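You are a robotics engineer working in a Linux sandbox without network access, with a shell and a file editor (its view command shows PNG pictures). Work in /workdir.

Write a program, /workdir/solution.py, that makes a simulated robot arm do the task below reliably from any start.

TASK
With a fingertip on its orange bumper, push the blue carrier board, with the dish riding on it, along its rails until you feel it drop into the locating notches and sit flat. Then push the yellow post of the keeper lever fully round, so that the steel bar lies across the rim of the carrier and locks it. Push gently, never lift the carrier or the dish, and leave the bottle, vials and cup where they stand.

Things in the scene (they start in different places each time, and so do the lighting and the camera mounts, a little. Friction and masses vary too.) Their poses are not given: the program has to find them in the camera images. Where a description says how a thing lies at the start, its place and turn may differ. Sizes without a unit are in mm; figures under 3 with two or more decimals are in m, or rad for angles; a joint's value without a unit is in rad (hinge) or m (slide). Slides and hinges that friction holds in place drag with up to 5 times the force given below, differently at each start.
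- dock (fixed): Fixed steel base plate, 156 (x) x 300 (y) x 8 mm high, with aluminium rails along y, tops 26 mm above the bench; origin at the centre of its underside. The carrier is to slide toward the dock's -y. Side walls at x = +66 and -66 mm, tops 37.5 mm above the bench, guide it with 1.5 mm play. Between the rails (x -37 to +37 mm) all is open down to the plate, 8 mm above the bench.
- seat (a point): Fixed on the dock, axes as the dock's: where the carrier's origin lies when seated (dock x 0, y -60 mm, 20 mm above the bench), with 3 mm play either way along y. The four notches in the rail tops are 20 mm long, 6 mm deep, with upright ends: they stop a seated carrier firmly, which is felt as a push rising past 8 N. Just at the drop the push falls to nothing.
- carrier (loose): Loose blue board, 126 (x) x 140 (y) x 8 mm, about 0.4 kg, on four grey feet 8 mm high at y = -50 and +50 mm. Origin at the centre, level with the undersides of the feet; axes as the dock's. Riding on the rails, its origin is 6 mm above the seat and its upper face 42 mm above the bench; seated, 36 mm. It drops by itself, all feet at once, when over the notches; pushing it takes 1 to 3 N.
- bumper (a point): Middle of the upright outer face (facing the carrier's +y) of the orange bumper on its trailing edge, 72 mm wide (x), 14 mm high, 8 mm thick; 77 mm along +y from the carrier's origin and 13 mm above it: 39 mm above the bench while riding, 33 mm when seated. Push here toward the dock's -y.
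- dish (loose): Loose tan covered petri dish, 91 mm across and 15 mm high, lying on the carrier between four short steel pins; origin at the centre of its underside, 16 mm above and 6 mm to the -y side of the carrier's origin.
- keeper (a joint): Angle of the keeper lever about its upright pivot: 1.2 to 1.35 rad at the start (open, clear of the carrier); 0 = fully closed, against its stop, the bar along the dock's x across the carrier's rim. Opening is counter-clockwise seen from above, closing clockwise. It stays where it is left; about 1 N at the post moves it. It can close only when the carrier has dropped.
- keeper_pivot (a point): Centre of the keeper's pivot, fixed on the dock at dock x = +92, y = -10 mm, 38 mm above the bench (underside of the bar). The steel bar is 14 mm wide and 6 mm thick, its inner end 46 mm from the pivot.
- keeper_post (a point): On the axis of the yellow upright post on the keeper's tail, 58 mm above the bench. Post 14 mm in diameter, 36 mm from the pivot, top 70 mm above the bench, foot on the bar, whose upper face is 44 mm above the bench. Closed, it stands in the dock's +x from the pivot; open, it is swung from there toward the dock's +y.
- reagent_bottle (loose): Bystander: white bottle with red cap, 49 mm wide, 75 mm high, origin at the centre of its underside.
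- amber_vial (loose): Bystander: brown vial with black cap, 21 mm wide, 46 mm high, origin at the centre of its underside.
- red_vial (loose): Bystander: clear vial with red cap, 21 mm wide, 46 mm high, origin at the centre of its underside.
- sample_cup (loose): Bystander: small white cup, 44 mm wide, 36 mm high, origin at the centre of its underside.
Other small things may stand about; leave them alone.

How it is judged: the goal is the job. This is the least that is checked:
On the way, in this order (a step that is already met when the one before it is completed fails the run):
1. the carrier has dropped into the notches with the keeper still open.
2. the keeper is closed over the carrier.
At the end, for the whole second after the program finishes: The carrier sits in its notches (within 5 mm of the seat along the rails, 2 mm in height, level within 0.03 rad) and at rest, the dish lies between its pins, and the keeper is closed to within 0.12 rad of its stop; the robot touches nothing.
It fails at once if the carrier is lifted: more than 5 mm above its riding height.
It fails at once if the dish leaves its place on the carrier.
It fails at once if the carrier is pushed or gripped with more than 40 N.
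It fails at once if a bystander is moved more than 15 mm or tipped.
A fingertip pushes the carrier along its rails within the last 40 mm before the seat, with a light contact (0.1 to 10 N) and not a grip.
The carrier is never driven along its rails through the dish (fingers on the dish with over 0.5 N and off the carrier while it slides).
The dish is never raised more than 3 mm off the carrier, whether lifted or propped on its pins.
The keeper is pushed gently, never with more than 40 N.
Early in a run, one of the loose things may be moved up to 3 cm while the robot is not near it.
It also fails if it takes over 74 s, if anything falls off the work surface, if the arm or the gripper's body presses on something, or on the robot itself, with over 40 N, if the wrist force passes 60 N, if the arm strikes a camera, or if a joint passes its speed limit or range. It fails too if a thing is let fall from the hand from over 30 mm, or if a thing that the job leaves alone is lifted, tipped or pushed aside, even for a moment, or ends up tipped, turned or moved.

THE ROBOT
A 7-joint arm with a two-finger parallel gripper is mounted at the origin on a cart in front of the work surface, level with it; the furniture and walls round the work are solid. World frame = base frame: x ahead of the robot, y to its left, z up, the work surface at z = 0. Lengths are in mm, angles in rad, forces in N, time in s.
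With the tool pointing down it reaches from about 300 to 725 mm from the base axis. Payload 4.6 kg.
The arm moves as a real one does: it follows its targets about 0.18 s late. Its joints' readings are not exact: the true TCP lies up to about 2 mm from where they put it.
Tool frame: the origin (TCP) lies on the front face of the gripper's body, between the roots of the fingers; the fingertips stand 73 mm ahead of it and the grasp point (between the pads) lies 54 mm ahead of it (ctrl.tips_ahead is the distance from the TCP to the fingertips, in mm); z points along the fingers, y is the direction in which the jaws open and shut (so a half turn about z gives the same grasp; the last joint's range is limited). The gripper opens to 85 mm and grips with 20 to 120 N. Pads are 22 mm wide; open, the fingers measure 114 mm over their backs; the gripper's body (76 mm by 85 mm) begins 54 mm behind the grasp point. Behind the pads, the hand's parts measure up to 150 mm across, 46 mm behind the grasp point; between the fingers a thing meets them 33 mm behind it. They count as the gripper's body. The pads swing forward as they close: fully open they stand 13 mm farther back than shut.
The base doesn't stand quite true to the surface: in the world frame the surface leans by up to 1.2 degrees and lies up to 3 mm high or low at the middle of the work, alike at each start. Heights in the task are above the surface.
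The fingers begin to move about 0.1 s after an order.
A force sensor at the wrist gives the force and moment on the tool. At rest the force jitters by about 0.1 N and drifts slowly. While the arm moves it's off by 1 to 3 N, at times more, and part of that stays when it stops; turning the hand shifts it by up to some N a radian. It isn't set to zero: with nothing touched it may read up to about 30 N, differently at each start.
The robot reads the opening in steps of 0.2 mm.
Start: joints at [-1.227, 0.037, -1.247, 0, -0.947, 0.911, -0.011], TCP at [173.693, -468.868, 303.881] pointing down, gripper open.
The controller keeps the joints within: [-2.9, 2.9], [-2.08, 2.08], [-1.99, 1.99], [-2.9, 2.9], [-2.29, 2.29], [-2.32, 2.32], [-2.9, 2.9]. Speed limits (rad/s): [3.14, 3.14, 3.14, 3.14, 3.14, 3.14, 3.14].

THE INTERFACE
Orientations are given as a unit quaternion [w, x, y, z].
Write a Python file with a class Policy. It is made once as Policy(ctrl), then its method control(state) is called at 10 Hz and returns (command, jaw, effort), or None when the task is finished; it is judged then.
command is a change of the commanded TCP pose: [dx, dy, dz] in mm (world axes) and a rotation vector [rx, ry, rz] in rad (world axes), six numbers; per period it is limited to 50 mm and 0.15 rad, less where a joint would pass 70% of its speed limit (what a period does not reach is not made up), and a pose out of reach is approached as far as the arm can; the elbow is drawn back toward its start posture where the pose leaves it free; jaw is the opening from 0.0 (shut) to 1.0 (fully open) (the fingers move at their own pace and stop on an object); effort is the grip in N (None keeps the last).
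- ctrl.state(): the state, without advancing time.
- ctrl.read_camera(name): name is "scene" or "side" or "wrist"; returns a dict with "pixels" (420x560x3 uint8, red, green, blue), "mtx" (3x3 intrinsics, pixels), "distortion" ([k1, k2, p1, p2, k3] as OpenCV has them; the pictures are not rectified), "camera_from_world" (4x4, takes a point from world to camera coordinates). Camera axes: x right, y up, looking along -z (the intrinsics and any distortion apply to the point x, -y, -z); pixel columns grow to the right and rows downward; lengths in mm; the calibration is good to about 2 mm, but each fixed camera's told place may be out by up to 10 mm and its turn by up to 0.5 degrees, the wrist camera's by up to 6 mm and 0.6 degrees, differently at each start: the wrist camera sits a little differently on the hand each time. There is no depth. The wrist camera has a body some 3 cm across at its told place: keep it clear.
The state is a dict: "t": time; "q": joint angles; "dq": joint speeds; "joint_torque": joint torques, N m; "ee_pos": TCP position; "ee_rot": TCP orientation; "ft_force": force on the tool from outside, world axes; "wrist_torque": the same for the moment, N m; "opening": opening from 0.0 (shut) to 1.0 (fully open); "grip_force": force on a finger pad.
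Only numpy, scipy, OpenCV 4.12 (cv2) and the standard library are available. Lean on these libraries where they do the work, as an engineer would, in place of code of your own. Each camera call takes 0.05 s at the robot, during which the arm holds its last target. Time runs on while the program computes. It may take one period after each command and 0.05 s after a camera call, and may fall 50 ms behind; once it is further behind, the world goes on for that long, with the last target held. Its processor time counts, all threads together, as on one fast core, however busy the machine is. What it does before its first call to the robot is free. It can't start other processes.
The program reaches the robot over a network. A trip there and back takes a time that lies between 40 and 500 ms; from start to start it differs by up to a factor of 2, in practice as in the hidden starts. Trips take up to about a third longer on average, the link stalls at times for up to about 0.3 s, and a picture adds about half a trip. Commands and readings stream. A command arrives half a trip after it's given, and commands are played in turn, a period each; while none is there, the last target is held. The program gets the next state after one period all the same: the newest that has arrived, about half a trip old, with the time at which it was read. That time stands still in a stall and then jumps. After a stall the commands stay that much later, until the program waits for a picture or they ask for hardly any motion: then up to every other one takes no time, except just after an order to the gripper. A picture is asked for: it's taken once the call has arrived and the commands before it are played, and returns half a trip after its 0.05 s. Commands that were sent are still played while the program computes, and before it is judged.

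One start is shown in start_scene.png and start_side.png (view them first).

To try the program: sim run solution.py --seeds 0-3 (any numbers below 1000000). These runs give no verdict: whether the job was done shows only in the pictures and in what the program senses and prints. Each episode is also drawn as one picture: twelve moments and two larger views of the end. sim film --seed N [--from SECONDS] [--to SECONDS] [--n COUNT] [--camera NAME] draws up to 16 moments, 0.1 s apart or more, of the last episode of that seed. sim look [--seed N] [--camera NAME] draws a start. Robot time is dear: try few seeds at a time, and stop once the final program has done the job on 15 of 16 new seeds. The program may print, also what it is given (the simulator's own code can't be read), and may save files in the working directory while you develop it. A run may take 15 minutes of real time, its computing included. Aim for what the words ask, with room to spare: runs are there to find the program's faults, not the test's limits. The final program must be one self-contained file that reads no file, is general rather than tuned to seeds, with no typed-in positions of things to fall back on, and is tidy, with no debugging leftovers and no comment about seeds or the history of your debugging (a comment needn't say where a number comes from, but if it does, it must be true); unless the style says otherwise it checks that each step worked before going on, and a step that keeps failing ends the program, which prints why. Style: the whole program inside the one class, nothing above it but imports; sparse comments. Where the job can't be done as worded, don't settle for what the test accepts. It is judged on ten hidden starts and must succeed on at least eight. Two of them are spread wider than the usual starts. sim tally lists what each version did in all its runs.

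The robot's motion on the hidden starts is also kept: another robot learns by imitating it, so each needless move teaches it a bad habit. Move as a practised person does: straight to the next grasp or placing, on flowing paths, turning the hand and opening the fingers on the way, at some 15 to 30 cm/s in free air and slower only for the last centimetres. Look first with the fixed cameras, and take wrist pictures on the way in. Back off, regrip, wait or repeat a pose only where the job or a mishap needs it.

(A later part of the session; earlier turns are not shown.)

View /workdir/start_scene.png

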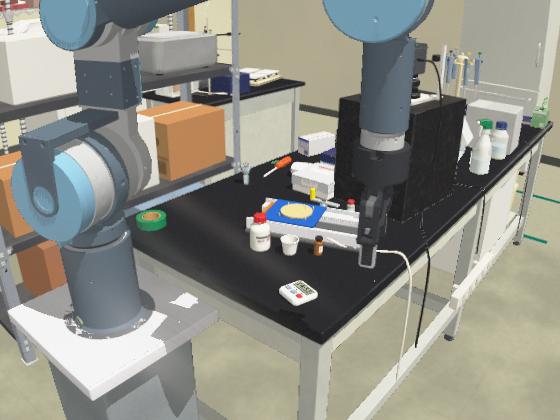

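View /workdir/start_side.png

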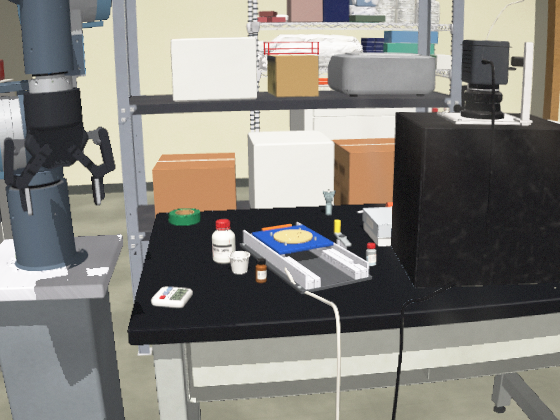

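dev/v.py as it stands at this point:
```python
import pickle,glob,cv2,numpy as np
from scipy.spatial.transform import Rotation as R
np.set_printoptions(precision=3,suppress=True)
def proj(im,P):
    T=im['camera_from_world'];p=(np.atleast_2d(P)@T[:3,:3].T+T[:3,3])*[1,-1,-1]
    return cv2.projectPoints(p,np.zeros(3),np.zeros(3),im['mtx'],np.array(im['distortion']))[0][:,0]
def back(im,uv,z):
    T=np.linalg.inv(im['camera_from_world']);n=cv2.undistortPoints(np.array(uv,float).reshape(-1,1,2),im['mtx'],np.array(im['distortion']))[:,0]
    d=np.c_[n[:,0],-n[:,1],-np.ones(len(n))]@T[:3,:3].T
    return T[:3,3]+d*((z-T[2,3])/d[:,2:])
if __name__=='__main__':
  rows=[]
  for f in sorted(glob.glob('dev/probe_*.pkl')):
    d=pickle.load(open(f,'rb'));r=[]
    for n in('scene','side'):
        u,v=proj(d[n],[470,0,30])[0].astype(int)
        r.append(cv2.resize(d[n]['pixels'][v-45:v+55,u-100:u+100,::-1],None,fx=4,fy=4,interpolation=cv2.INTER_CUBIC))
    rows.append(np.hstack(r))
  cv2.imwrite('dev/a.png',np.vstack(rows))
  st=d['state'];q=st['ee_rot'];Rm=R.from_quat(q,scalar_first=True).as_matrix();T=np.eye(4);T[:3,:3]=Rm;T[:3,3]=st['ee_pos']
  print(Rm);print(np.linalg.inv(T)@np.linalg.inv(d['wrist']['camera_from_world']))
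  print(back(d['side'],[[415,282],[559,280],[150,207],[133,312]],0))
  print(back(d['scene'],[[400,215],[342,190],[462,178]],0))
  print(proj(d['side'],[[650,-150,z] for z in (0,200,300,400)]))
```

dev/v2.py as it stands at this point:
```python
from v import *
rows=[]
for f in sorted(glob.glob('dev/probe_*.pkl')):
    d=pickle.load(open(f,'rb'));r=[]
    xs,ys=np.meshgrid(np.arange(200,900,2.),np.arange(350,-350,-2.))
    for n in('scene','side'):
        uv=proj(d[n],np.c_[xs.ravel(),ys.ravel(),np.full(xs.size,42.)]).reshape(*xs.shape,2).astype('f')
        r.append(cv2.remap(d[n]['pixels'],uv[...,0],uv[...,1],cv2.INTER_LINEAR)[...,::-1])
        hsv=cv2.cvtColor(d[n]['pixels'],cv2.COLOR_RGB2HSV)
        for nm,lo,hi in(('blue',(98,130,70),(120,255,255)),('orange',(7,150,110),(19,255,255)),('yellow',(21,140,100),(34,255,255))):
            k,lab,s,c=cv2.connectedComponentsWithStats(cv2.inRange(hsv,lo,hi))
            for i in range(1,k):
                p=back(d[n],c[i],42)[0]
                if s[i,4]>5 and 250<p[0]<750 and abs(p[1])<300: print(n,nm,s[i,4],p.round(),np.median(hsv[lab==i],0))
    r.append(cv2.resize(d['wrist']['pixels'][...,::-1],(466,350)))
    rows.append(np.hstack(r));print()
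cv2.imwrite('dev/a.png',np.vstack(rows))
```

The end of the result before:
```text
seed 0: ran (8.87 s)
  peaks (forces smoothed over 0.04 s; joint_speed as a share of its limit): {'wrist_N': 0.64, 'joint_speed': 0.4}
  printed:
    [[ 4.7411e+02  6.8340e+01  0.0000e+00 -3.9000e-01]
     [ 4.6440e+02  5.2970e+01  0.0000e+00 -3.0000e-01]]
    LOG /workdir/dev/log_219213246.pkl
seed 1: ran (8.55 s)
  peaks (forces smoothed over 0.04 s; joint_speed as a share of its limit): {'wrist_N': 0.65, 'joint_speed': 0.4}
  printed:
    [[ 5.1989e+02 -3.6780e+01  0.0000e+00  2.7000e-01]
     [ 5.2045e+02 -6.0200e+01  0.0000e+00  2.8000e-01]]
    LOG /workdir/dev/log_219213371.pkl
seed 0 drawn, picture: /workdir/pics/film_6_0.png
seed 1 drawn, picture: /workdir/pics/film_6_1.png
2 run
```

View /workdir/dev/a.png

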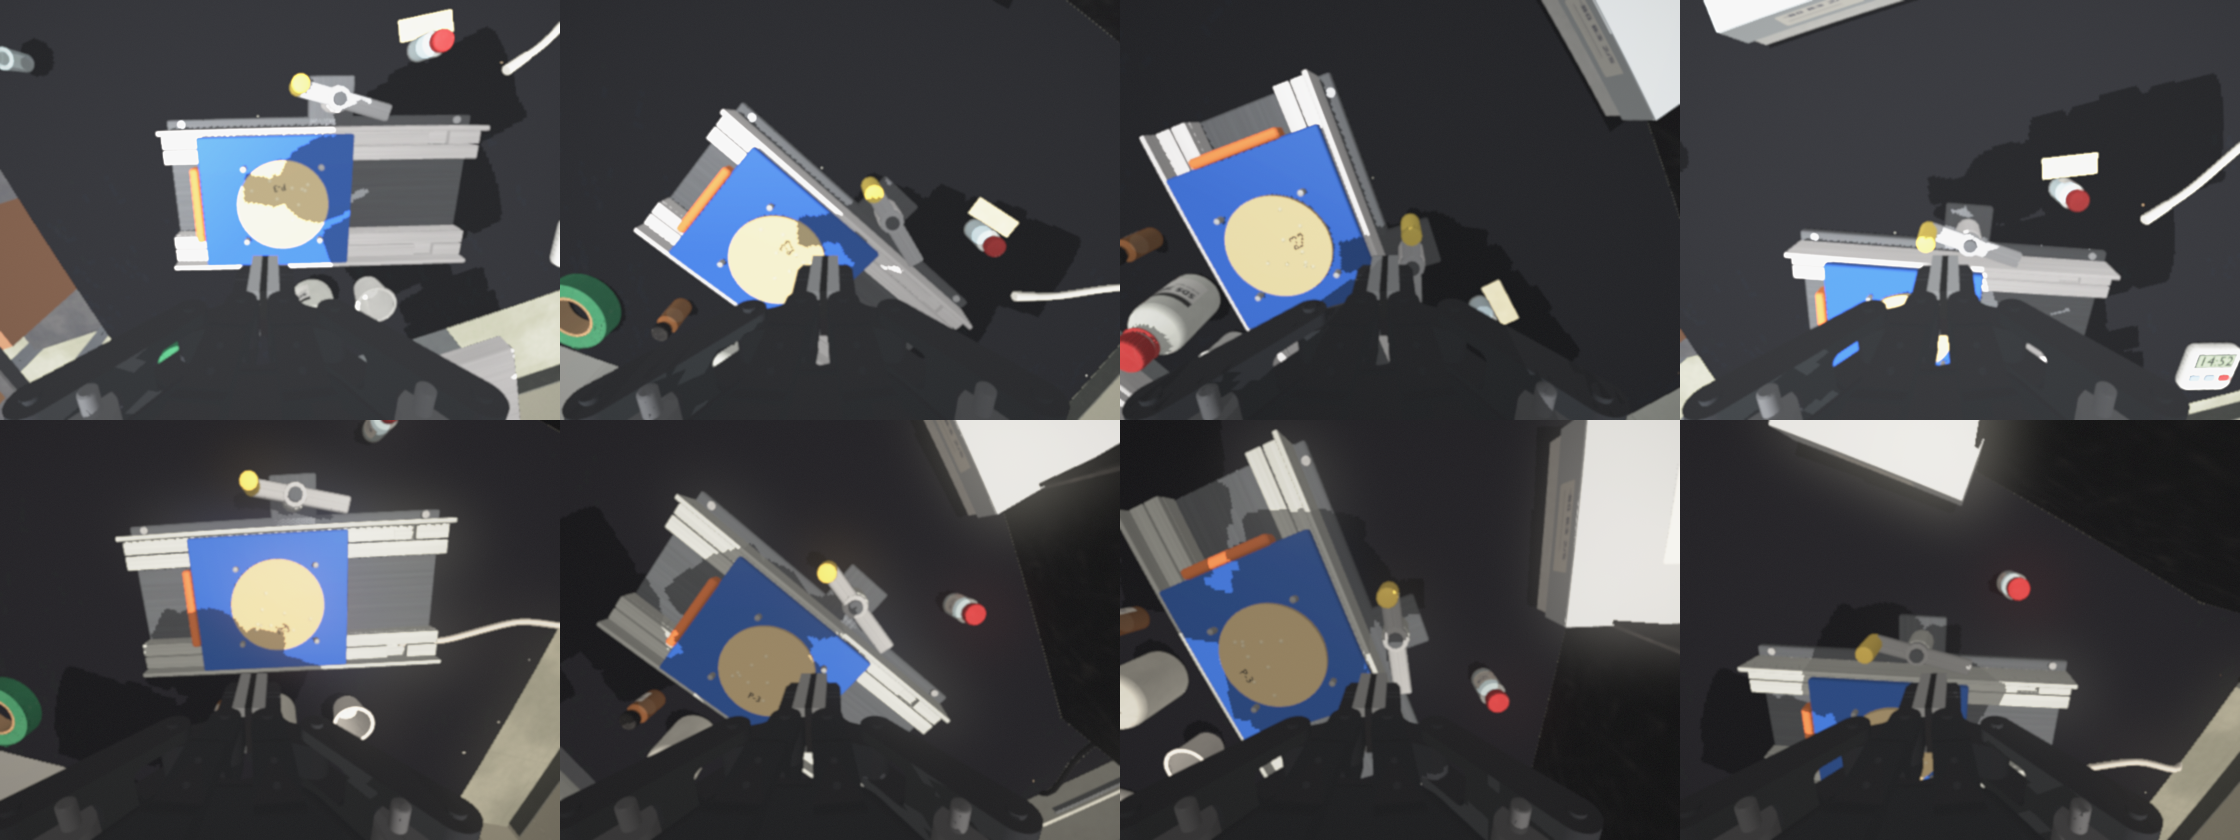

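```bash
cd /workdir; cat > dev/v3.py <<'E'
from v import *
out=[]
for s in (0,1):
    L=pickle.load(open(f'dev/s{s}.pkl','rb'))
    r=[]
    for n,i,p in L['pics'][2:]:
        hsv=cv2.cvtColor(p['pixels'],cv2.COLOR_RGB2HSV)
        for nm,lo,hi in(('blue',(95,70,50),(125,255,255)),('orange',(5,90,80),(19,255,255)),('yellow',(20,50,80),(36,255,255))):
            k,lab,st,c=cv2.connectedComponentsWithStats(cv2.inRange(hsv,lo,hi))
            for j in range(1,k):
                if st[j,4]>150 and c[j][1]<300 and c[j][0]>60: print(s,i,nm,st[j,4],c[j].round(),np.percentile(hsv[lab==j],[8,50,92],axis=0).T.astype(int).tolist())
for r in L['rows']: print(round(r['t'],2),r['tip'].round(1),(r['meas'][0]-r['tip']).round(1),round(r['yaw'],2),round(r['meas'][1]-r['yaw'],3),r['ft_force'].round(1),round(r['opening'],2),round(r['cpu'],3))
p=L['pics'][4][2]['pixels'];cv2.imwrite('dev/a.png',cv2.resize((255*(p[150:400,150:400,::-1]/255)**.6).astype('u1'),None,fx=4,fy=4))
E
python3 dev/v3.py
```

View /workdir/pics/film_6_1.png

```text
0 27 blue 12350 [273. 193.] [[104, 106, 110], [131, 148, 165], [165, 246, 247]]
0 27 yellow 422 [299.  84.] [[23, 30, 30], [58, 79, 138], [132, 247, 249]]
0 27 yellow 3174 [290. 192.] [[21, 21, 22], [67, 74, 75], [192, 193, 201]]
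0 27 yellow 435 [197. 205.] [[21, 25, 25], [107, 110, 126], [247, 247, 248]]
0 37 blue 10805 [202. 223.] [[108, 109, 110], [152, 163, 170], [138, 237, 241]]
0 37 orange 781 [144. 198.] [[9, 17, 19], [126, 139, 159], [225, 247, 248]]
0 37 yellow 497 [312. 190.] [[23, 24, 30], [92, 127, 144], [122, 203, 248]]
0 37 yellow 505 [242. 236.] [[21, 21, 25], [54, 74, 77], [160, 162, 245]]
0 48 blue 16431 [155. 215.] [[110, 110, 111], [155, 171, 176], [121, 213, 220]]
0 48 orange 1132 [116. 147.] [[8, 13, 14], [133, 157, 168], [187, 243, 245]]
0 48 yellow 8197 [158. 245.] [[24, 24, 24], [65, 66, 68], [232, 235, 236]]
0 48 yellow 617 [291. 230.] [[23, 24, 24], [99, 143, 145], [104, 152, 165]]
0 60 blue 3474 [183. 285.] [[105, 105, 111], [142, 150, 161], [196, 247, 247]]
0 60 blue 232 [297. 285.] [[105, 109, 112], [101, 152, 164], [118, 244, 247]]
0 60 yellow 554 [246. 237.] [[23, 25, 30], [58, 101, 142], [170, 222, 248]]
1 24 blue 13378 [268. 176.] [[110, 110, 112], [127, 141, 156], [132, 223, 228]]
1 24 orange 656 [191. 188.] [[8, 10, 14], [126, 154, 167], [148, 207, 246]]
1 24 yellow 454 [249.  62.] [[21, 26, 29], [97, 120, 142], [119, 242, 246]]
1 24 yellow 5680 [278. 180.] [[23, 23, 24], [61, 65, 68], [242, 243, 243]]
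1 34 blue 11522 [194. 217.] [[109, 110, 111], [141, 161, 165], [126, 128, 219]]
1 34 orange 828 [132. 190.] [[9, 10, 11], [129, 168, 172], [128, 163, 238]]
1 34 orange 549 [ 88. 285.] [[11, 12, 13], [116, 130, 153], [85, 96, 147]]
1 34 yellow 416 [267. 152.] [[21, 27, 29], [106, 122, 143], [117, 246, 246]]
1 45 blue 16753 [149. 204.] [[109, 110, 110], [144, 162, 171], [120, 124, 210]]
1 45 orange 1158 [107. 135.] [[8, 10, 12], [133, 165, 172], [125, 157, 242]]
1 45 yellow 521 [268. 175.] [[21, 22, 22], [113, 143, 146], [106, 166, 176]]
1 57 blue 3528 [170. 279.] [[109, 110, 110], [139, 165, 169], [110, 129, 185]]
1 57 blue 260 [283. 281.] [[110, 110, 112], [87, 151, 161], [73, 120, 129]]
1 57 yellow 585 [188. 229.] [[21, 22, 22], [96, 147, 150], [118, 145, 184]]
0.0 [ 175.1 -466.7  230.7] [-1.5 -2.   0.3] -1.2 -0.019 [  1.9 -11.6  -5.3] 1.0 0.047
0.48 [ 179.5 -460.7  229.8] [-5.8 -7.9  1.3] -1.14 -0.072 [  1.9 -11.6  -5.3] 1.0 0.0
0.57 [ 186.7 -450.8  228.2] [-13.1 -17.8   2.9] -1.06 -0.153 [  1.9 -11.5  -5.2] 1.0 0.0
0.69 [ 196.9 -437.   226.1] [-22.8 -31.2   5.4] -0.96 -0.251 [  1.7 -11.5  -5.8] 0.91 0.0
0.78 [ 210.  -419.2  223.3] [-34.1 -46.8   7.8] -0.83 -0.353 [  1.6 -11.4  -6.6] 0.78 0.0
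0.9 [ 225.  -398.7  220.1] [-43.4 -59.5   9.7] -0.7 -0.417 [  1.4 -11.5  -5.2] 0.56 0.0
1.0 [ 241.7 -376.   216.5] [-52.3 -72.   11.7] -0.58 -0.465 [  1.7 -12.5  -3.8] 0.38 0.0
1.1 [ 259.2 -352.1  212.7] [-59.5 -82.   13.3] -0.45 -0.485 [ -0.3 -11.6  -5.4] 0.19 0.0
1.19 [ 276.7 -328.2  209. ] [-65.7 -90.8  14.7] -0.34 -0.493 [  0.9 -11.8  -6.4] 0.02 0.0
1.27 [ 294.3 -304.4  205.2] [-71.2 -98.6  16. ] -0.24 -0.491 [  2.3 -10.3  -3.8] 0.0 0.0
1.4 [ 311.8 -280.5  201.5] [-68.5 -95.4  15.5] -0.15 -0.425 [  3.3 -10.5  -6.1] 0.0 0.0
1.47 [ 329.3 -256.6  197.8] [ -74.7 -103.9   16.8] -0.08 -0.424 [ 2.6 -9.7 -7.1] 0.0 0.0
1.6 [ 346.8 -232.7  194. ] [-69.4 -96.8  15.7] -0.01 -0.347 [ 0.8 -8.  -7.5] 0.0 0.0
1.68 [ 364.4 -208.9  190.3] [ -74.9 -104.3   16.8] 0.06 -0.339 [ -0.4 -10.3  -4.7] 0.0 0.0
1.8 [ 381.9 -185.   186.5] [ -71.7 -100.    16.1] 0.11 -0.283 [ 0.4 -9.7 -3. ] 0.0 0.001
1.9 [ 399.4 -161.1  182.8] [ -72.  -100.5   16.1] 0.15 -0.249 [  2.2 -10.2  -3.2] 0.0 0.0
2.0 [ 416.9 -137.2  179. ] [ -72.5 -100.5   16.2] 0.19 -0.215 [  1.8 -10.7  -6.4] 0.0 0.0
2.1 [ 434.5 -113.4  175.3] [ -72.8 -100.6   16.4] 0.22 -0.182 [  1.8 -10.8  -5.7] 0.0 0.0
2.2 [452.  -89.5 171.5] [ -73.1 -100.6   16. ] 0.25 -0.15 [ 3.4 -9.3 -7.5] 0.0 0.0
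2.28 [468.5 -67.  168. ] [ -75.4 -103.1   16.1] 0.26 -0.127 [  3.9 -10.6  -3.4] 0.0 0.0
2.4 [482.1 -48.5 165.1] [-68.3 -94.2  14.7] 0.27 -0.089 [  2.7 -12.4  -3.2] 0.0 0.0
2.5 [492.9 -33.7 162.8] [-62.2 -86.1  13.4] 0.28 -0.062 [  3.2 -10.   -4.9] 0.0 0.0
2.6 [500.5 -23.4 161.1] [-53.  -73.5  11.5] 0.28 -0.039 [ 1.1 -9.8 -4.2] 0.0 0.0
2.69 [505.8 -16.2 160. ] [-43.7 -60.8   9.5] 0.28 -0.023 [  2.1 -12.   -4.2] 0.0 0.0
2.79 [512.5 -18.5 157.3] [-36.4 -39.1   9.1] 0.29 -0.029 [  1.8 -10.9  -3.2] 0.0 0.015
3.16 [522.7 -22.  153.2] [-19.1   2.8   7.3] 0.38 -0.104 [  2.6 -11.1  -5.3] 0.0 0.0
3.26 [531.8 -25.1 149.6] [-26.8   7.6  10.8] 0.5 -0.223 [  2.1 -10.7  -5.5] 0.0 0.0
3.36 [539.6 -27.7 146.4] [-31.6  10.2  13. ] 0.62 -0.335 [  0.4 -10.9  -5.4] 0.0 0.0
3.47 [547.  -30.3 143.5] [-32.2  11.1  13.4] 0.74 -0.413 [  1.7 -10.8  -4.9] 0.0 0.0
3.57 [554.8 -32.9 140.3] [-32.5  11.4  13.4] 0.86 -0.462 [  0.5 -11.2  -7.1] 0.0 0.0
3.66 [564.  -36.  136.7] [-34.3  12.   14.1] 0.98 -0.492 [  1.6 -11.   -6.5] 0.0 0.0
3.76 [573.2 -39.2 133. ] [-35.7  12.5  14.7] 1.05 -0.462 [  3.1 -10.6  -5.9] 0.0 0.0
3.87 [578.8 -41.1 130.7] [-33.   11.6  13.5] 1.08 -0.357 [  1.1 -11.   -6.6] 0.0 0.0
3.97 [580.6 -41.7 130. ] [-26.7   9.5  11.1] 1.08 -0.241 [  0.8 -10.4  -8.3] 0.0 0.0
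4.07 [582.3 -41.2 128.3] [-20.    6.1   9.4] 1.09 -0.147 [ 1.9 -9.8 -4.9] 0.0 0.01
4.46 [586.6 -40.  123.8] [-6.7 -1.4  6.7] 1.18 -0.111 [  1.6 -11.   -5.2] 0.0 0.0
4.55 [590.2 -39.  120. ] [-9.9 -2.6 10.4] 1.31 -0.236 [  2.  -11.   -5.1] 0.0 0.0
4.66 [593.9 -37.9 116.2] [-12.5  -3.7  13.4] 1.44 -0.356 [  2.2 -11.4  -5.1] 0.0 0.0
4.75 [598.2 -36.7 111.7] [-14.8  -4.9  15.8] 1.54 -0.416 [  2.2 -10.8  -4.7] 0.0 0.0
4.84 [599.9 -36.2 110. ] [-14.   -4.8  14.9] 1.55 -0.369 [  2.1 -10.4  -5.1] 0.0 0.0
4.95 [599.9 -36.2 110. ] [-10.6  -3.9  11.3] 1.55 -0.263 [  0.4 -12.   -5.5] 0.0 0.0
5.05 [599.9 -36.2 110. ] [-7.  -2.9  7.6] 1.55 -0.153 [  0.2 -11.3  -5.4] 0.0 0.0
5.16 [599.9 -36.2 110. ] [-3.3 -1.8  3.6] 1.55 -0.064 [  1.6 -12.   -5. ] 0.0 0.0
5.25 [599.9 -36.2 110. ] [-1.5 -1.3  1.6] 1.55 -0.027 [  1.7 -10.4  -6.5] 0.0 0.0
5.36 [599.9 -36.2 110. ] [-0.5 -0.8  0.7] 1.55 -0.01 [  1.6 -11.4  -5.2] 0.0 0.0
5.44 [601.9 -36.9 111.2] [-2.3  0.  -0.7] 1.53 0.008 [  1.7 -11.   -5.2] 0.0 0.008
5.82 [606.5 -38.4 113.9] [-6.7  1.9 -3.6] 1.42 0.123 [  1.5 -11.   -5.2] 0.0 0.0
5.92 [609.7 -39.4 115.7] [-9.8  3.  -5.4] 1.3 0.251 [  1.2 -10.9  -5.3] 0.0 0.0
6.03 [612.3 -40.2 117.2] [-11.6   3.8  -6.6] 1.17 0.375 [  1.4 -11.1  -5.3] 0.0 0.0
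6.09 [614.7 -41.  118.6] [-12.7   4.4  -7.2] 1.04 0.48 [  1.5 -10.4  -5.1] 0.0 0.0
6.22 [617.  -41.8 120. ] [-11.    4.2  -6.3] 0.91 0.509 [ 1.4 -9.7 -3.8] 0.0 0.0
6.33 [619.3 -42.5 121.4] [-10.    3.9  -5.7] 0.78 0.517 [  0.8 -11.2  -6.4] 0.0 0.0
6.42 [621.7 -43.3 122.8] [-9.6  3.8 -5.5] 0.66 0.523 [ 2.9 -9.9 -4.7] 0.0 0.0
6.51 [624.4 -44.1 124.3] [-10.2   4.   -5.8] 0.53 0.546 [  2.  -11.5  -5.5] 0.0 0.0
6.61 [627.6 -45.2 126.1] [-11.    4.2  -6.3] 0.4 0.552 [  1.2 -10.8  -6.4] 0.0 0.0
6.7 [632.2 -46.6 128.8] [-13.5   5.   -7.8] 0.29 0.549 [ -0.  -13.5  -4.4] 0.0 0.0
6.8 [634.2 -47.3 130. ] [-13.2   4.9  -7.6] 0.28 0.435 [  0.7 -10.1  -7.3] 0.0 0.0
6.92 [634.2 -47.3 130. ] [-9.8  3.9 -5.6] 0.28 0.276 [ -0.2 -10.3  -5.5] 0.0 0.023
```

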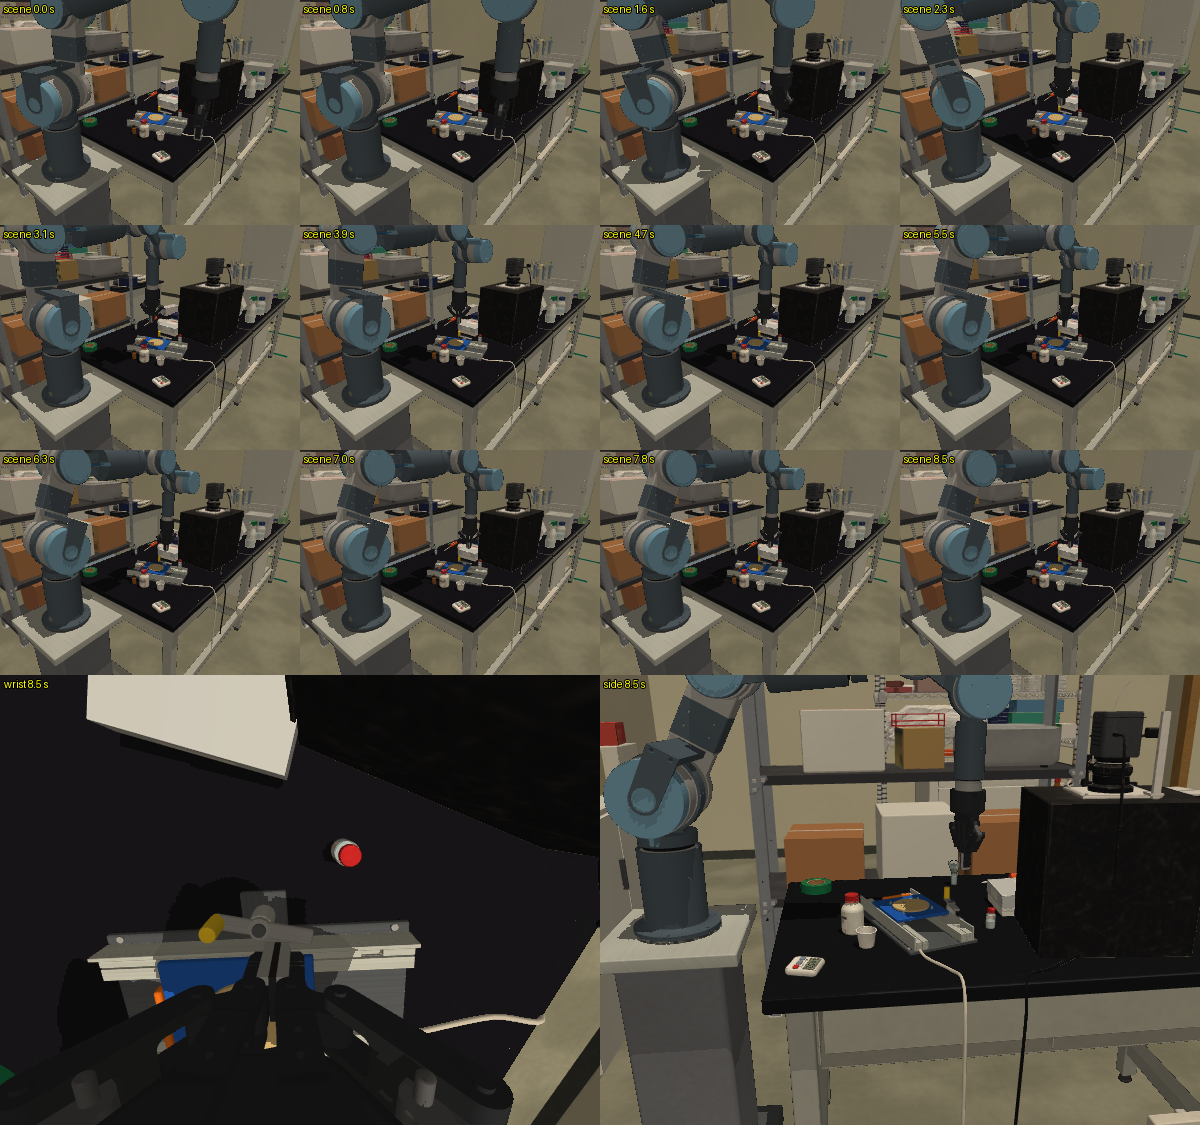

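```bash
cd /workdir; cat > dev/v4.py <<'E'
from v import *
L=pickle.load(open('dev/s1.pkl','rb'))
p=L['pics'][5][2]
print(np.linalg.inv(p['camera_from_world'])[:3,3])
xs,ys=np.meshgrid(np.arange(400,1000,1.),np.arange(300,-400,-1.))
o=[]
for p in (L['pics'][4][2],L['pics'][5][2],L['pics'][1][2]):
    uv=proj(p,np.c_[xs.ravel(),ys.ravel(),np.zeros(xs.size)]).reshape(*xs.shape,2).astype('f')
    im=(255*(cv2.remap(p['pixels'],uv[...,0],uv[...,1],1)[...,::-1]/255)**.45).astype('u1')
    im[::100]=(0,255,0);im[:,::100]=(0,255,0);o.append(im)
cv2.imwrite('dev/a.png',np.hstack(o))
E
python3 dev/v4.py
```

View /workdir/dev/a.png

```text
[698.264 -24.449 270.325]
```

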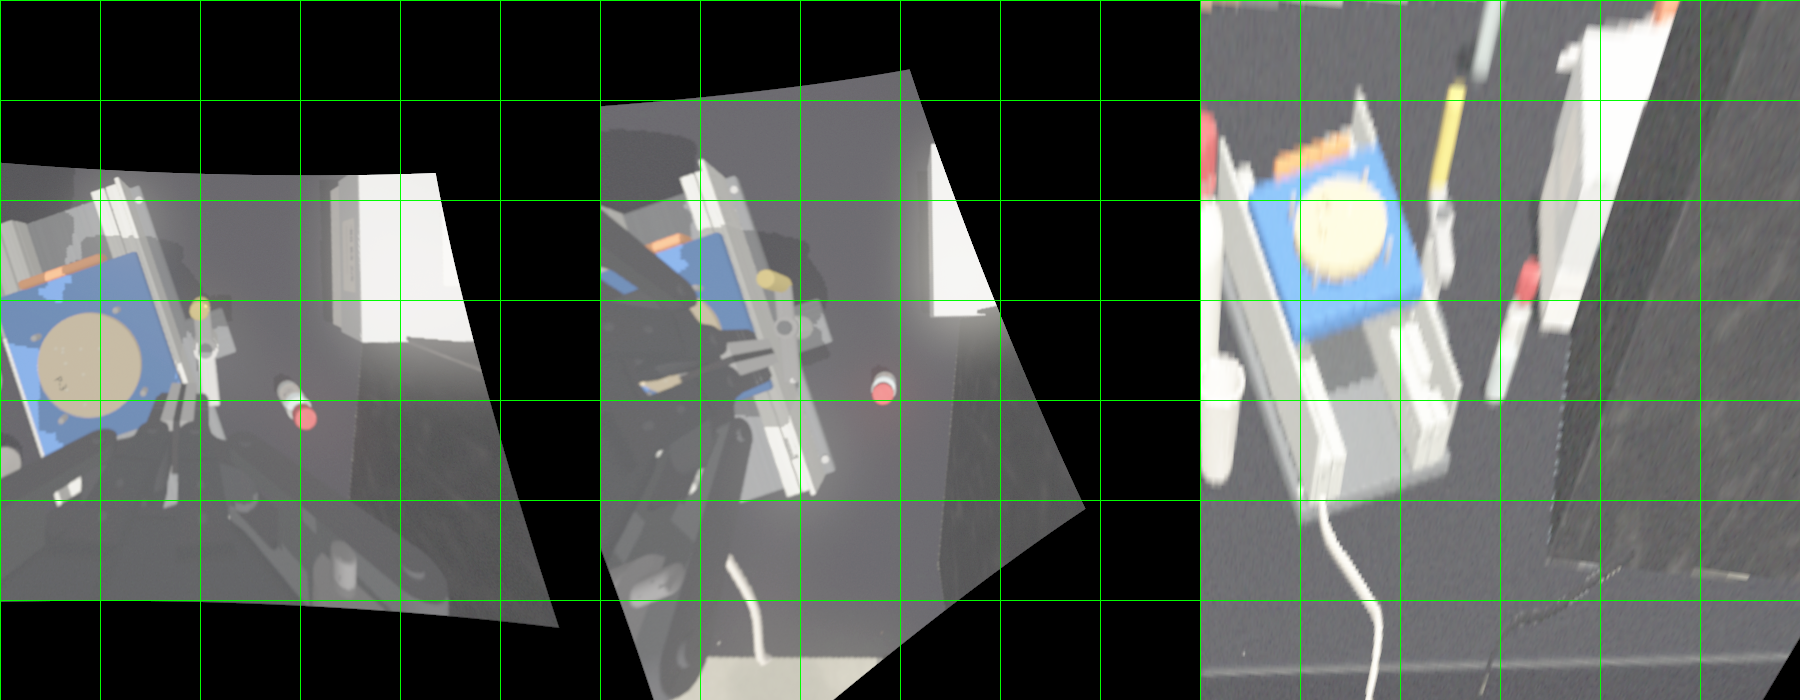

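```bash
cd /workdir; cat > solution.py <<'E'
import cv2
import numpy as np
from scipy.interpolate import BPoly
from scipy.optimize import least_squares
from scipy.spatial.transform import Rotation


class Policy:
    """Seats the carrier and sweeps the keeper shut, both with the back of one shut finger.

    A hand pose is [x, y, z, yaw, lean]: the fingertips' place, the heading of the tool's x axis,
    and how far the hand leans back from that heading. Lengths are in mm.
    """

    class Failure(Exception):
        pass

    DT = 0.1
    ACCEL, TURN_RATE = 500.0, 1.2
    FREE_SPEED, PUSH_SPEED, TOUCH_SPEED, CREEP_SPEED = 280.0, 70.0, 30.0, 5.0
    STOP_FORCE, JAM_FORCE = 5.0, 15.0
    TRIES = 3

    # In the dock's frame, heights above the bench.
    STOP_Y = -63.0
    CARRIER = np.array([[x, y, z] for x in (-63, 63) for y in (-70, 70) for z in (37.5, 42)], float)
    BUMPER_Y = 77.0
    PIVOT = np.array([92.0, -10.0, 0.0])
    POST_ARM, POST_RADIUS = 36.0, 7.0
    POST = np.array([[7 * np.cos(a), 7 * np.sin(a), z] for a in np.arange(16) * np.pi / 8 for z in (44, 70)])
    KEEPER_OPEN = 1.275

    FINGER_BACK = 7.0
    BUMPER_TIP_Z, POST_TIP_Z = 27.0, 54.0
    LEAN = 0.26  # keeps the wrist camera away from what stands beyond the keeper

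    BLUE = ((97, 90, 55), (122, 255, 255))
    ORANGE = ((5, 95, 110), (27, 255, 255))
    YELLOW = ((18, 55, 80), (36, 255, 255))

    def __init__(self, ctrl):
        cv2.setNumThreads(1)
        self.ctrl = ctrl
        self.state = self.target = None
        self.speed = 0.0
        self.forces = []
        self.dock = None  # x, y, z, yaw
        self.slide = 0.0  # the carrier's y in the dock's frame
        self.keeper = self.KEEPER_OPEN
        self.mount = np.zeros(6)  # error of the wrist camera's place and turn
        self.views = []
        self.felt_stop = None
        self.steps = self.run()

    def control(self, state):
        self.state = state
        self.forces.append(np.array(state["ft_force"]))
        try:
            return next(self.steps, None)
        except self.Failure as why:
            print("Stopped:", why)
            return None

    # The job

    def run(self):
        self.target = self.measured_pose()
        self.look_from_afar()
        yield from self.glide([self.pose(-5, self.slide + 35, 160)], self.FREE_SPEED, 100)
        self.survey()
        yield from self.seat_carrier()
        yield from self.close_keeper()

    def seat_carrier(self):
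        reach = self.BUMPER_Y + self.FINGER_BACK
        touch, stop, z = self.slide + reach, self.STOP_Y + reach, self.BUMPER_TIP_Z
        yield from self.glide([self.pose(0, touch + 14, 130), self.pose(0, touch + 14, 60), self.pose(0, touch + 14, z),
                               self.pose(0, touch + 8, z)], 200, self.TOUCH_SPEED)
        yield from self.glide([self.pose(0, touch - 4, z)], self.TOUCH_SPEED, self.TOUCH_SPEED)
        yield from self.glide([self.pose(0, stop + 9, z)], self.PUSH_SPEED, self.CREEP_SPEED)
        felt = yield from self.press(self.pose(0, stop - 10, z))
        print("felt", felt, self.local(self.felt), stop)
        self.felt_stop = self.felt
        self.fit()

    def close_keeper(self):
        _, y, z = self.local(self.target)
        yield from self.glide([self.pose(0, y + 14, z), self.pose(0, y + 14, 100, 0.3), self.pose(60, 27, 100, 1.1)], 200, 60)
        self.view_post()
        self.fit()
        start = self.keeper
        yield from self.glide([self.behind_post(start, 8, z=95), self.behind_post(start, 8), self.behind_post(start, 4)], 150, self.TOUCH_SPEED)
        arc = [self.behind_post(start, 4)] + [self.behind_post(a) for a in np.linspace(start, 0.15, 30)]
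        yield from self.follow(np.array(arc), 45, self.CREEP_SPEED)
        felt = yield from self.press(self.behind_post(0.0, -6))
        print("felt", felt, self.local(self.felt), self.local(self.behind_post(0)))
        yield from self.glide([self.behind_post(0, 12), self.behind_post(0, 12, z=90), self.pose(70, 10, 130)], 200, 0)
        self.keeper = 0.0
        self.view_post()
        self.fit()

    # Motion

    def pose(self, x, y, z, turn=0.0, lean=0.0):
        return np.r_[self.dock[:3] + self.spin(self.dock[3]) @ [x, y, z], self.dock[3] + turn, lean]

    def local(self, point):
        return (point[:3] - self.dock[:3]) @ self.spin(self.dock[3])

    def behind_post(self, angle, gap=0.0, z=POST_TIP_Z):
        """The pose with the finger's back square to the post's path, gap short of touching."""
        x, y, _ = self.PIVOT + self.spin(angle) @ [self.POST_ARM, self.POST_RADIUS + self.FINGER_BACK + gap, 0]
        return self.pose(x, y, z, angle, self.LEAN * max(0.0, 1 - angle / self.KEEPER_OPEN))

    @staticmethod
    def spin(angle):
        c, s = np.cos(angle), np.sin(angle)
        return np.array([[c, -s, 0], [s, c, 0], [0, 0, 1]])

    def measured_pose(self):
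        axes = Rotation.from_quat(np.roll(self.state["ee_rot"], -1)).as_matrix()
        tip = self.state["ee_pos"] + self.ctrl.tips_ahead * axes[:, 2]
        return np.r_[tip, np.arctan2(axes[1, 0], axes[0, 0]), np.arcsin(axes[2, 0])]

    def step(self, pose):
        old, new = (Rotation.from_euler("ZYX", [p[3], -p[4], np.pi]) for p in (self.target, pose))
        ahead = [0, 0, self.ctrl.tips_ahead]
        shift = pose[:3] - new.apply(ahead) - self.target[:3] + old.apply(ahead)
        self.target = pose
        return np.r_[shift, (new * old.inv()).as_rotvec()], 0.0, 20.0

    def glide(self, poses, top_speed, end_speed):
        """Follows the Bezier curve from the present target through the given control poses."""
        curve = BPoly(np.array([self.target, *poses])[:, None], [0, 1])
        yield from self.follow(curve(np.linspace(0, 1, 100)), top_speed, end_speed)

    def follow(self, path, top_speed, end_speed):
        changes = np.diff(path, axis=0)
        lengths = np.maximum(np.linalg.norm(changes[:, :3], axis=1), 1e-6)
        gone = np.r_[0, np.cumsum(lengths)]
        speeds = np.sqrt(np.minimum(self.speed ** 2 + 2 * self.ACCEL * gone,
                                    end_speed ** 2 + 2 * self.ACCEL * (gone[-1] - gone))).clip(1.0, top_speed)
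        spans = np.maximum(2 * lengths / (speeds[1:] + speeds[:-1]),
                           np.linalg.norm(changes[:, 3:], axis=1) / self.TURN_RATE)
        times = np.r_[0, np.cumsum(spans)]
        for t in np.linspace(0, times[-1], int(np.ceil(times[-1] / self.DT)) + 1)[1:]:
            yield self.step(np.array([np.interp(t, times, c) for c in path.T]))
        self.speed = end_speed

    def press(self, limit):
        """Creeps toward limit until the push rises; tells whether it did."""
        way = limit[:3] - self.target[:3]
        way /= np.linalg.norm(way)
        base = np.median(self.forces[-6:], axis=0)
        for command in self.glide([limit], self.CREEP_SPEED, self.CREEP_SPEED):
            yield command
            self.felt = self.measured_pose()[:3]
            if (base - self.forces[-1]) @ way > self.STOP_FORCE:
                return True
        return False

    # Vision

    @staticmethod
    def sights(picture, pixels):
        """Pixels as points (x, y, -1) in the camera's frame."""
        flat = cv2.undistortPoints(np.array(pixels, float).reshape(-1, 1, 2), np.array(picture["mtx"]),
                                   np.array(picture["distortion"]))[:, 0]
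        return np.c_[flat[:, 0], -flat[:, 1], -np.ones(len(flat))]

    def on_plane(self, picture, pixels, z):
        camera = np.linalg.inv(picture["camera_from_world"])
        rays = self.sights(picture, pixels) @ camera[:3, :3].T
        return (camera[:3, 3] + rays * (z - camera[2, 3]) / np.minimum(rays[:, 2:], -1e-3))[:, :2]

    @staticmethod
    def mask(picture, colour):
        return cv2.inRange(cv2.cvtColor(picture["pixels"], cv2.COLOR_RGB2HSV), *colour)

    @staticmethod
    def outlines(mask):
        return [c[:, 0] for c in cv2.findContours(mask, cv2.RETR_EXTERNAL, cv2.CHAIN_APPROX_NONE)[0] if len(c) >= 30]

    def find_carrier(self, picture):
        """Centre, yaw and outline of the blue board with an orange bumper at one edge, or None."""
        top = self.CARRIER[:, 2].max()
        orange = cv2.findNonZero(self.mask(picture, self.ORANGE))
        if orange is None:
            return None
        orange = self.on_plane(picture, orange, top)
        best, most = None, 8
        for outline in self.outlines(self.mask(picture, self.BLUE)):
            centre, size, angle = cv2.minAreaRect(self.on_plane(picture, outline, top).astype(np.float32))
            if not (250 < np.hypot(*centre) < 800 and 90 < min(size) and max(size) < 200):
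                continue
            for yaw in np.radians((angle + np.arange(4) * 90 + 180) % 360 - 180):
                x, y = ((orange - centre) @ self.spin(yaw)[:2, :2]).T
                columns = np.unique(x[(abs(x) < 36) & (abs(y - self.BUMPER_Y) < 20)] // 4)
                if len(columns) > most:
                    best, most = (np.array(centre), yaw, outline), len(columns)
        return best

    def find_post(self, picture, expected, within):
        """Place and outline of the post-sized yellow patch nearest to the expected place, or None."""
        best = None
        for outline in self.outlines(cv2.morphologyEx(self.mask(picture, self.YELLOW), cv2.MORPH_OPEN, np.ones((3, 3)))):
            centre, size, _ = cv2.minAreaRect(self.on_plane(picture, outline, expected[2]).astype(np.float32))
            distance = np.linalg.norm(centre - expected[:2])
            if 9 < min(size) < 21 and max(size) < 40 and distance < within:
                best, within = (np.array(centre), outline), distance
        return best

    def look_from_afar(self):
        found = [self.find_carrier(self.ctrl.read_camera(name)) for name in ("scene", "side")]
        print([f and f[:2] for f in found])
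        found = [f for f in found if f]
        if not found:
            raise self.Failure("the fixed cameras do not show the carrier")
        self.dock = np.r_[np.mean([f[0] for f in found], axis=0), 0.0, np.angle(sum(np.exp(1j * f[1]) for f in found))]

    def post_place(self, angle):
        return self.PIVOT + self.spin(angle) @ [self.POST_ARM, 0, 0]

    def survey(self):
        """Finds carrier and post in a wrist picture; the open post fixes the dock along the rails."""
        picture = self.ctrl.read_camera("wrist")
        centre, yaw, carrier = self.find_carrier(picture)
        self.dock = np.r_[centre, 0.0, yaw]
        post_x, post_y, _ = self.post_place(self.KEEPER_OPEN)
        place, post = self.find_post(picture, self.pose(post_x, 0, 57)[:3], 80)
        self.slide = post_y - self.local(np.r_[place, 0])[1]
        self.dock[:3] = self.pose(0, -self.slide, 0)[:3]
        self.views = [self.view(picture, carrier, "carrier"), self.view(picture, post, "open post")]
        self.fit()

    def view_post(self):
        picture = self.ctrl.read_camera("wrist")
        x, y, _ = self.post_place(self.keeper)
        _, post = self.find_post(picture, self.pose(x, y, 57)[:3], 50)
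        self.views.append(self.view(picture, post, "open post" if self.keeper else "shut post"))

    def view(self, picture, outline, part):
        points = self.sights(picture, outline[::max(1, len(outline) // 60)])[:, :2]
        return part, np.array(picture["camera_from_world"]), picture["mtx"][0][0], points

    def fit(self):
        """Fits dock, carrier, keeper and camera mount to the outlines seen and the stop felt."""
        def misfit(p):
            dock, slide, play, opened, shut, mount = p[:4], p[4], p[5], p[6], p[7], p[8:]
            axes, twist = self.spin(dock[3]), cv2.Rodrigues(mount[3:])[0]
            shapes = {"carrier": self.CARRIER + [play, slide, 0], "open post": self.POST + self.post_place(opened),
                      "shut post": self.POST + self.post_place(shut)}
            errors = [[dock[2] / 2.5, play / 0.7, (opened - self.KEEPER_OPEN) / 0.05, shut / 5], mount[:3] / 3, mount[3:] / 0.005]
            for part, camera, focal, points in self.views:
                seen = ((shapes[part] @ axes.T + dock[:3]) @ camera[:3, :3].T + camera[:3, 3]) @ twist.T + mount[:3]
                off = focal * self.outside(points, seen[:, :2] / -seen[:, 2:]) + 0.5
                errors.append(0.4 * off / (1 + off ** 2) ** 0.25)
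            if self.felt_stop is not None:
                errors.append([((self.felt_stop - dock[:3]) @ axes[:, 1] - self.STOP_Y - self.BUMPER_Y - self.FINGER_BACK) / 1.5])
            return np.concatenate(errors)

        start = np.r_[self.dock, self.slide, 0, self.KEEPER_OPEN, 0, self.mount]
        scale = [1, 1, 1, 0.01, 1, 1, 0.03, 0.03, 1, 1, 1, 0.005, 0.005, 0.005]
        result = least_squares(misfit, start, x_scale=scale, ftol=1e-3, max_nfev=12)
        p = result.x
        self.dock, self.slide, self.keeper, self.mount = p[:4], p[4], p[6], p[8:]
        print("fit", np.round(p, 3).tolist(), round(result.cost, 1), result.nfev)

    @staticmethod
    def outside(points, corners):
        """Signed distances of points from the convex hull of corners."""
        hull = corners[cv2.convexHull(corners.astype(np.float32), returnPoints=False)[:, 0]]
        normals = (np.roll(hull, -1, axis=0) - hull)[:, ::-1] * [1, -1]
        normals /= np.linalg.norm(normals, axis=1, keepdims=True)
        return (points @ normals.T - (hull * normals).sum(axis=1)).max(axis=1)
E
sed -i 's/tip=s.tip.copy(), yaw=s.yaw, dock=np.array(getattr(s,.dock.,np.zeros(4)))/target=s.target.copy(), dock=None if s.dock is None else s.dock.copy()/' dev/wrap.py
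cat > dev/off.py <<'E'
from v import *
import sys,time; sys.path.insert(0,'.')
from solution import Policy
class C:
    tips_ahead=72.6
    def __init__(s,p): s.p=list(p)
    def read_camera(s,n): return s.p.pop(0)
for f in sorted(glob.glob('dev/probe_*.pkl')):
    d=pickle.load(open(f,'rb'));P=Policy(C([d['scene'],d['side']]));P.look_from_afar()
for s in (0,1):
    L=pickle.load(open(f'dev/s{s}.pkl','rb'));P=Policy(C([p[2] for p in L['pics']]))
    for f in (P.look_from_afar,P.survey,P.view_post,P.fit,P.view_post,P.fit,P.view_post,P.fit):
        t=time.process_time();f();print('   ',f.__name__,round(time.process_time()-t,3))
E
python3 dev/off.py
```

```text
[(array([520.051, -35.763]), np.float64(0.33590207815719964)), (array([520.502, -60.053]), np.float64(0.3373797663775437))]
[(array([474.319,  66.594]), np.float64(-0.3513702836901115)), (array([463.86 ,  53.141]), np.float64(-0.34000937163788797))]
[(array([519.963,  35.252]), np.float64(-0.285632415868432)), (array([527.074,  43.853]), np.float64(-0.2720106132087858))]
[(array([524.867,  84.202]), np.float64(0.0993952305732371)), (array([533.745,  48.892]), np.float64(0.07398900666901742))]
[(array([474.319,  66.594]), np.float64(-0.3513702836901115)), (array([463.86 ,  53.141]), np.float64(-0.34000937163788797))]
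    look_from_afar 0.012
fit [448.698, 28.715, -0.899, -0.32, 44.703, -0.037, 1.269, -0.0, -0.001, 0.371, -1.24, 0.001, 0.001, 0.0] 8.9 4
    survey 0.032
    view_post 0.002
fit [452.251, 25.144, -0.557, -0.321, 44.971, -0.012, 1.273, 0.0, -1.464, -3.707, -1.935, -0.001, 0.002, 0.001] 16.3 8
    fit 0.066
    view_post 0.002
fit [453.005, 25.399, 0.017, -0.321, 44.805, 0.025, 1.279, -0.0, -1.14, -4.632, -1.352, -0.0, 0.002, 0.001] 21.9 5
    fit 0.046
    view_post 0.002
fit [452.519, 26.493, 0.668, -0.328, 44.954, 0.074, 1.288, -0.0, -0.248, -4.65, -0.363, 0.001, 0.001, 0.006] 28.6 4
    fit 0.044
[(array([520.051, -35.763]), np.float64(0.33590207815719964)), (array([520.502, -60.053]), np.float64(0.3373797663775437))]
    look_from_afar 0.013
fit [514.688, -43.216, -0.635, 0.329, 13.64, 0.144, 1.301, -0.0, 0.001, 0.261, -0.876, 0.0, -0.0, -0.0] 4.6 5
    survey 0.034
    view_post 0.002
fit [521.19, -50.156, -0.231, 0.328, 13.949, 0.201, 1.311, 0.0, -6.866, -4.052, -1.526, 0.0, 0.004, 0.002] 14.0 6
    fit 0.052
    view_post 0.003
fit [521.25, -49.926, 0.068, 0.329, 14.063, 0.217, 1.314, -0.0, -6.73, -4.501, -1.22, 0.001, 0.003, 0.002] 17.1 5
    fit 0.052
    view_post 0.002
fit [520.149, -49.377, 0.996, 0.322, 14.643, 0.318, 1.332, -0.0, -5.414, -4.767, 0.091, 0.003, 0.002, 0.009] 24.0 5
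    fit 0.054
```

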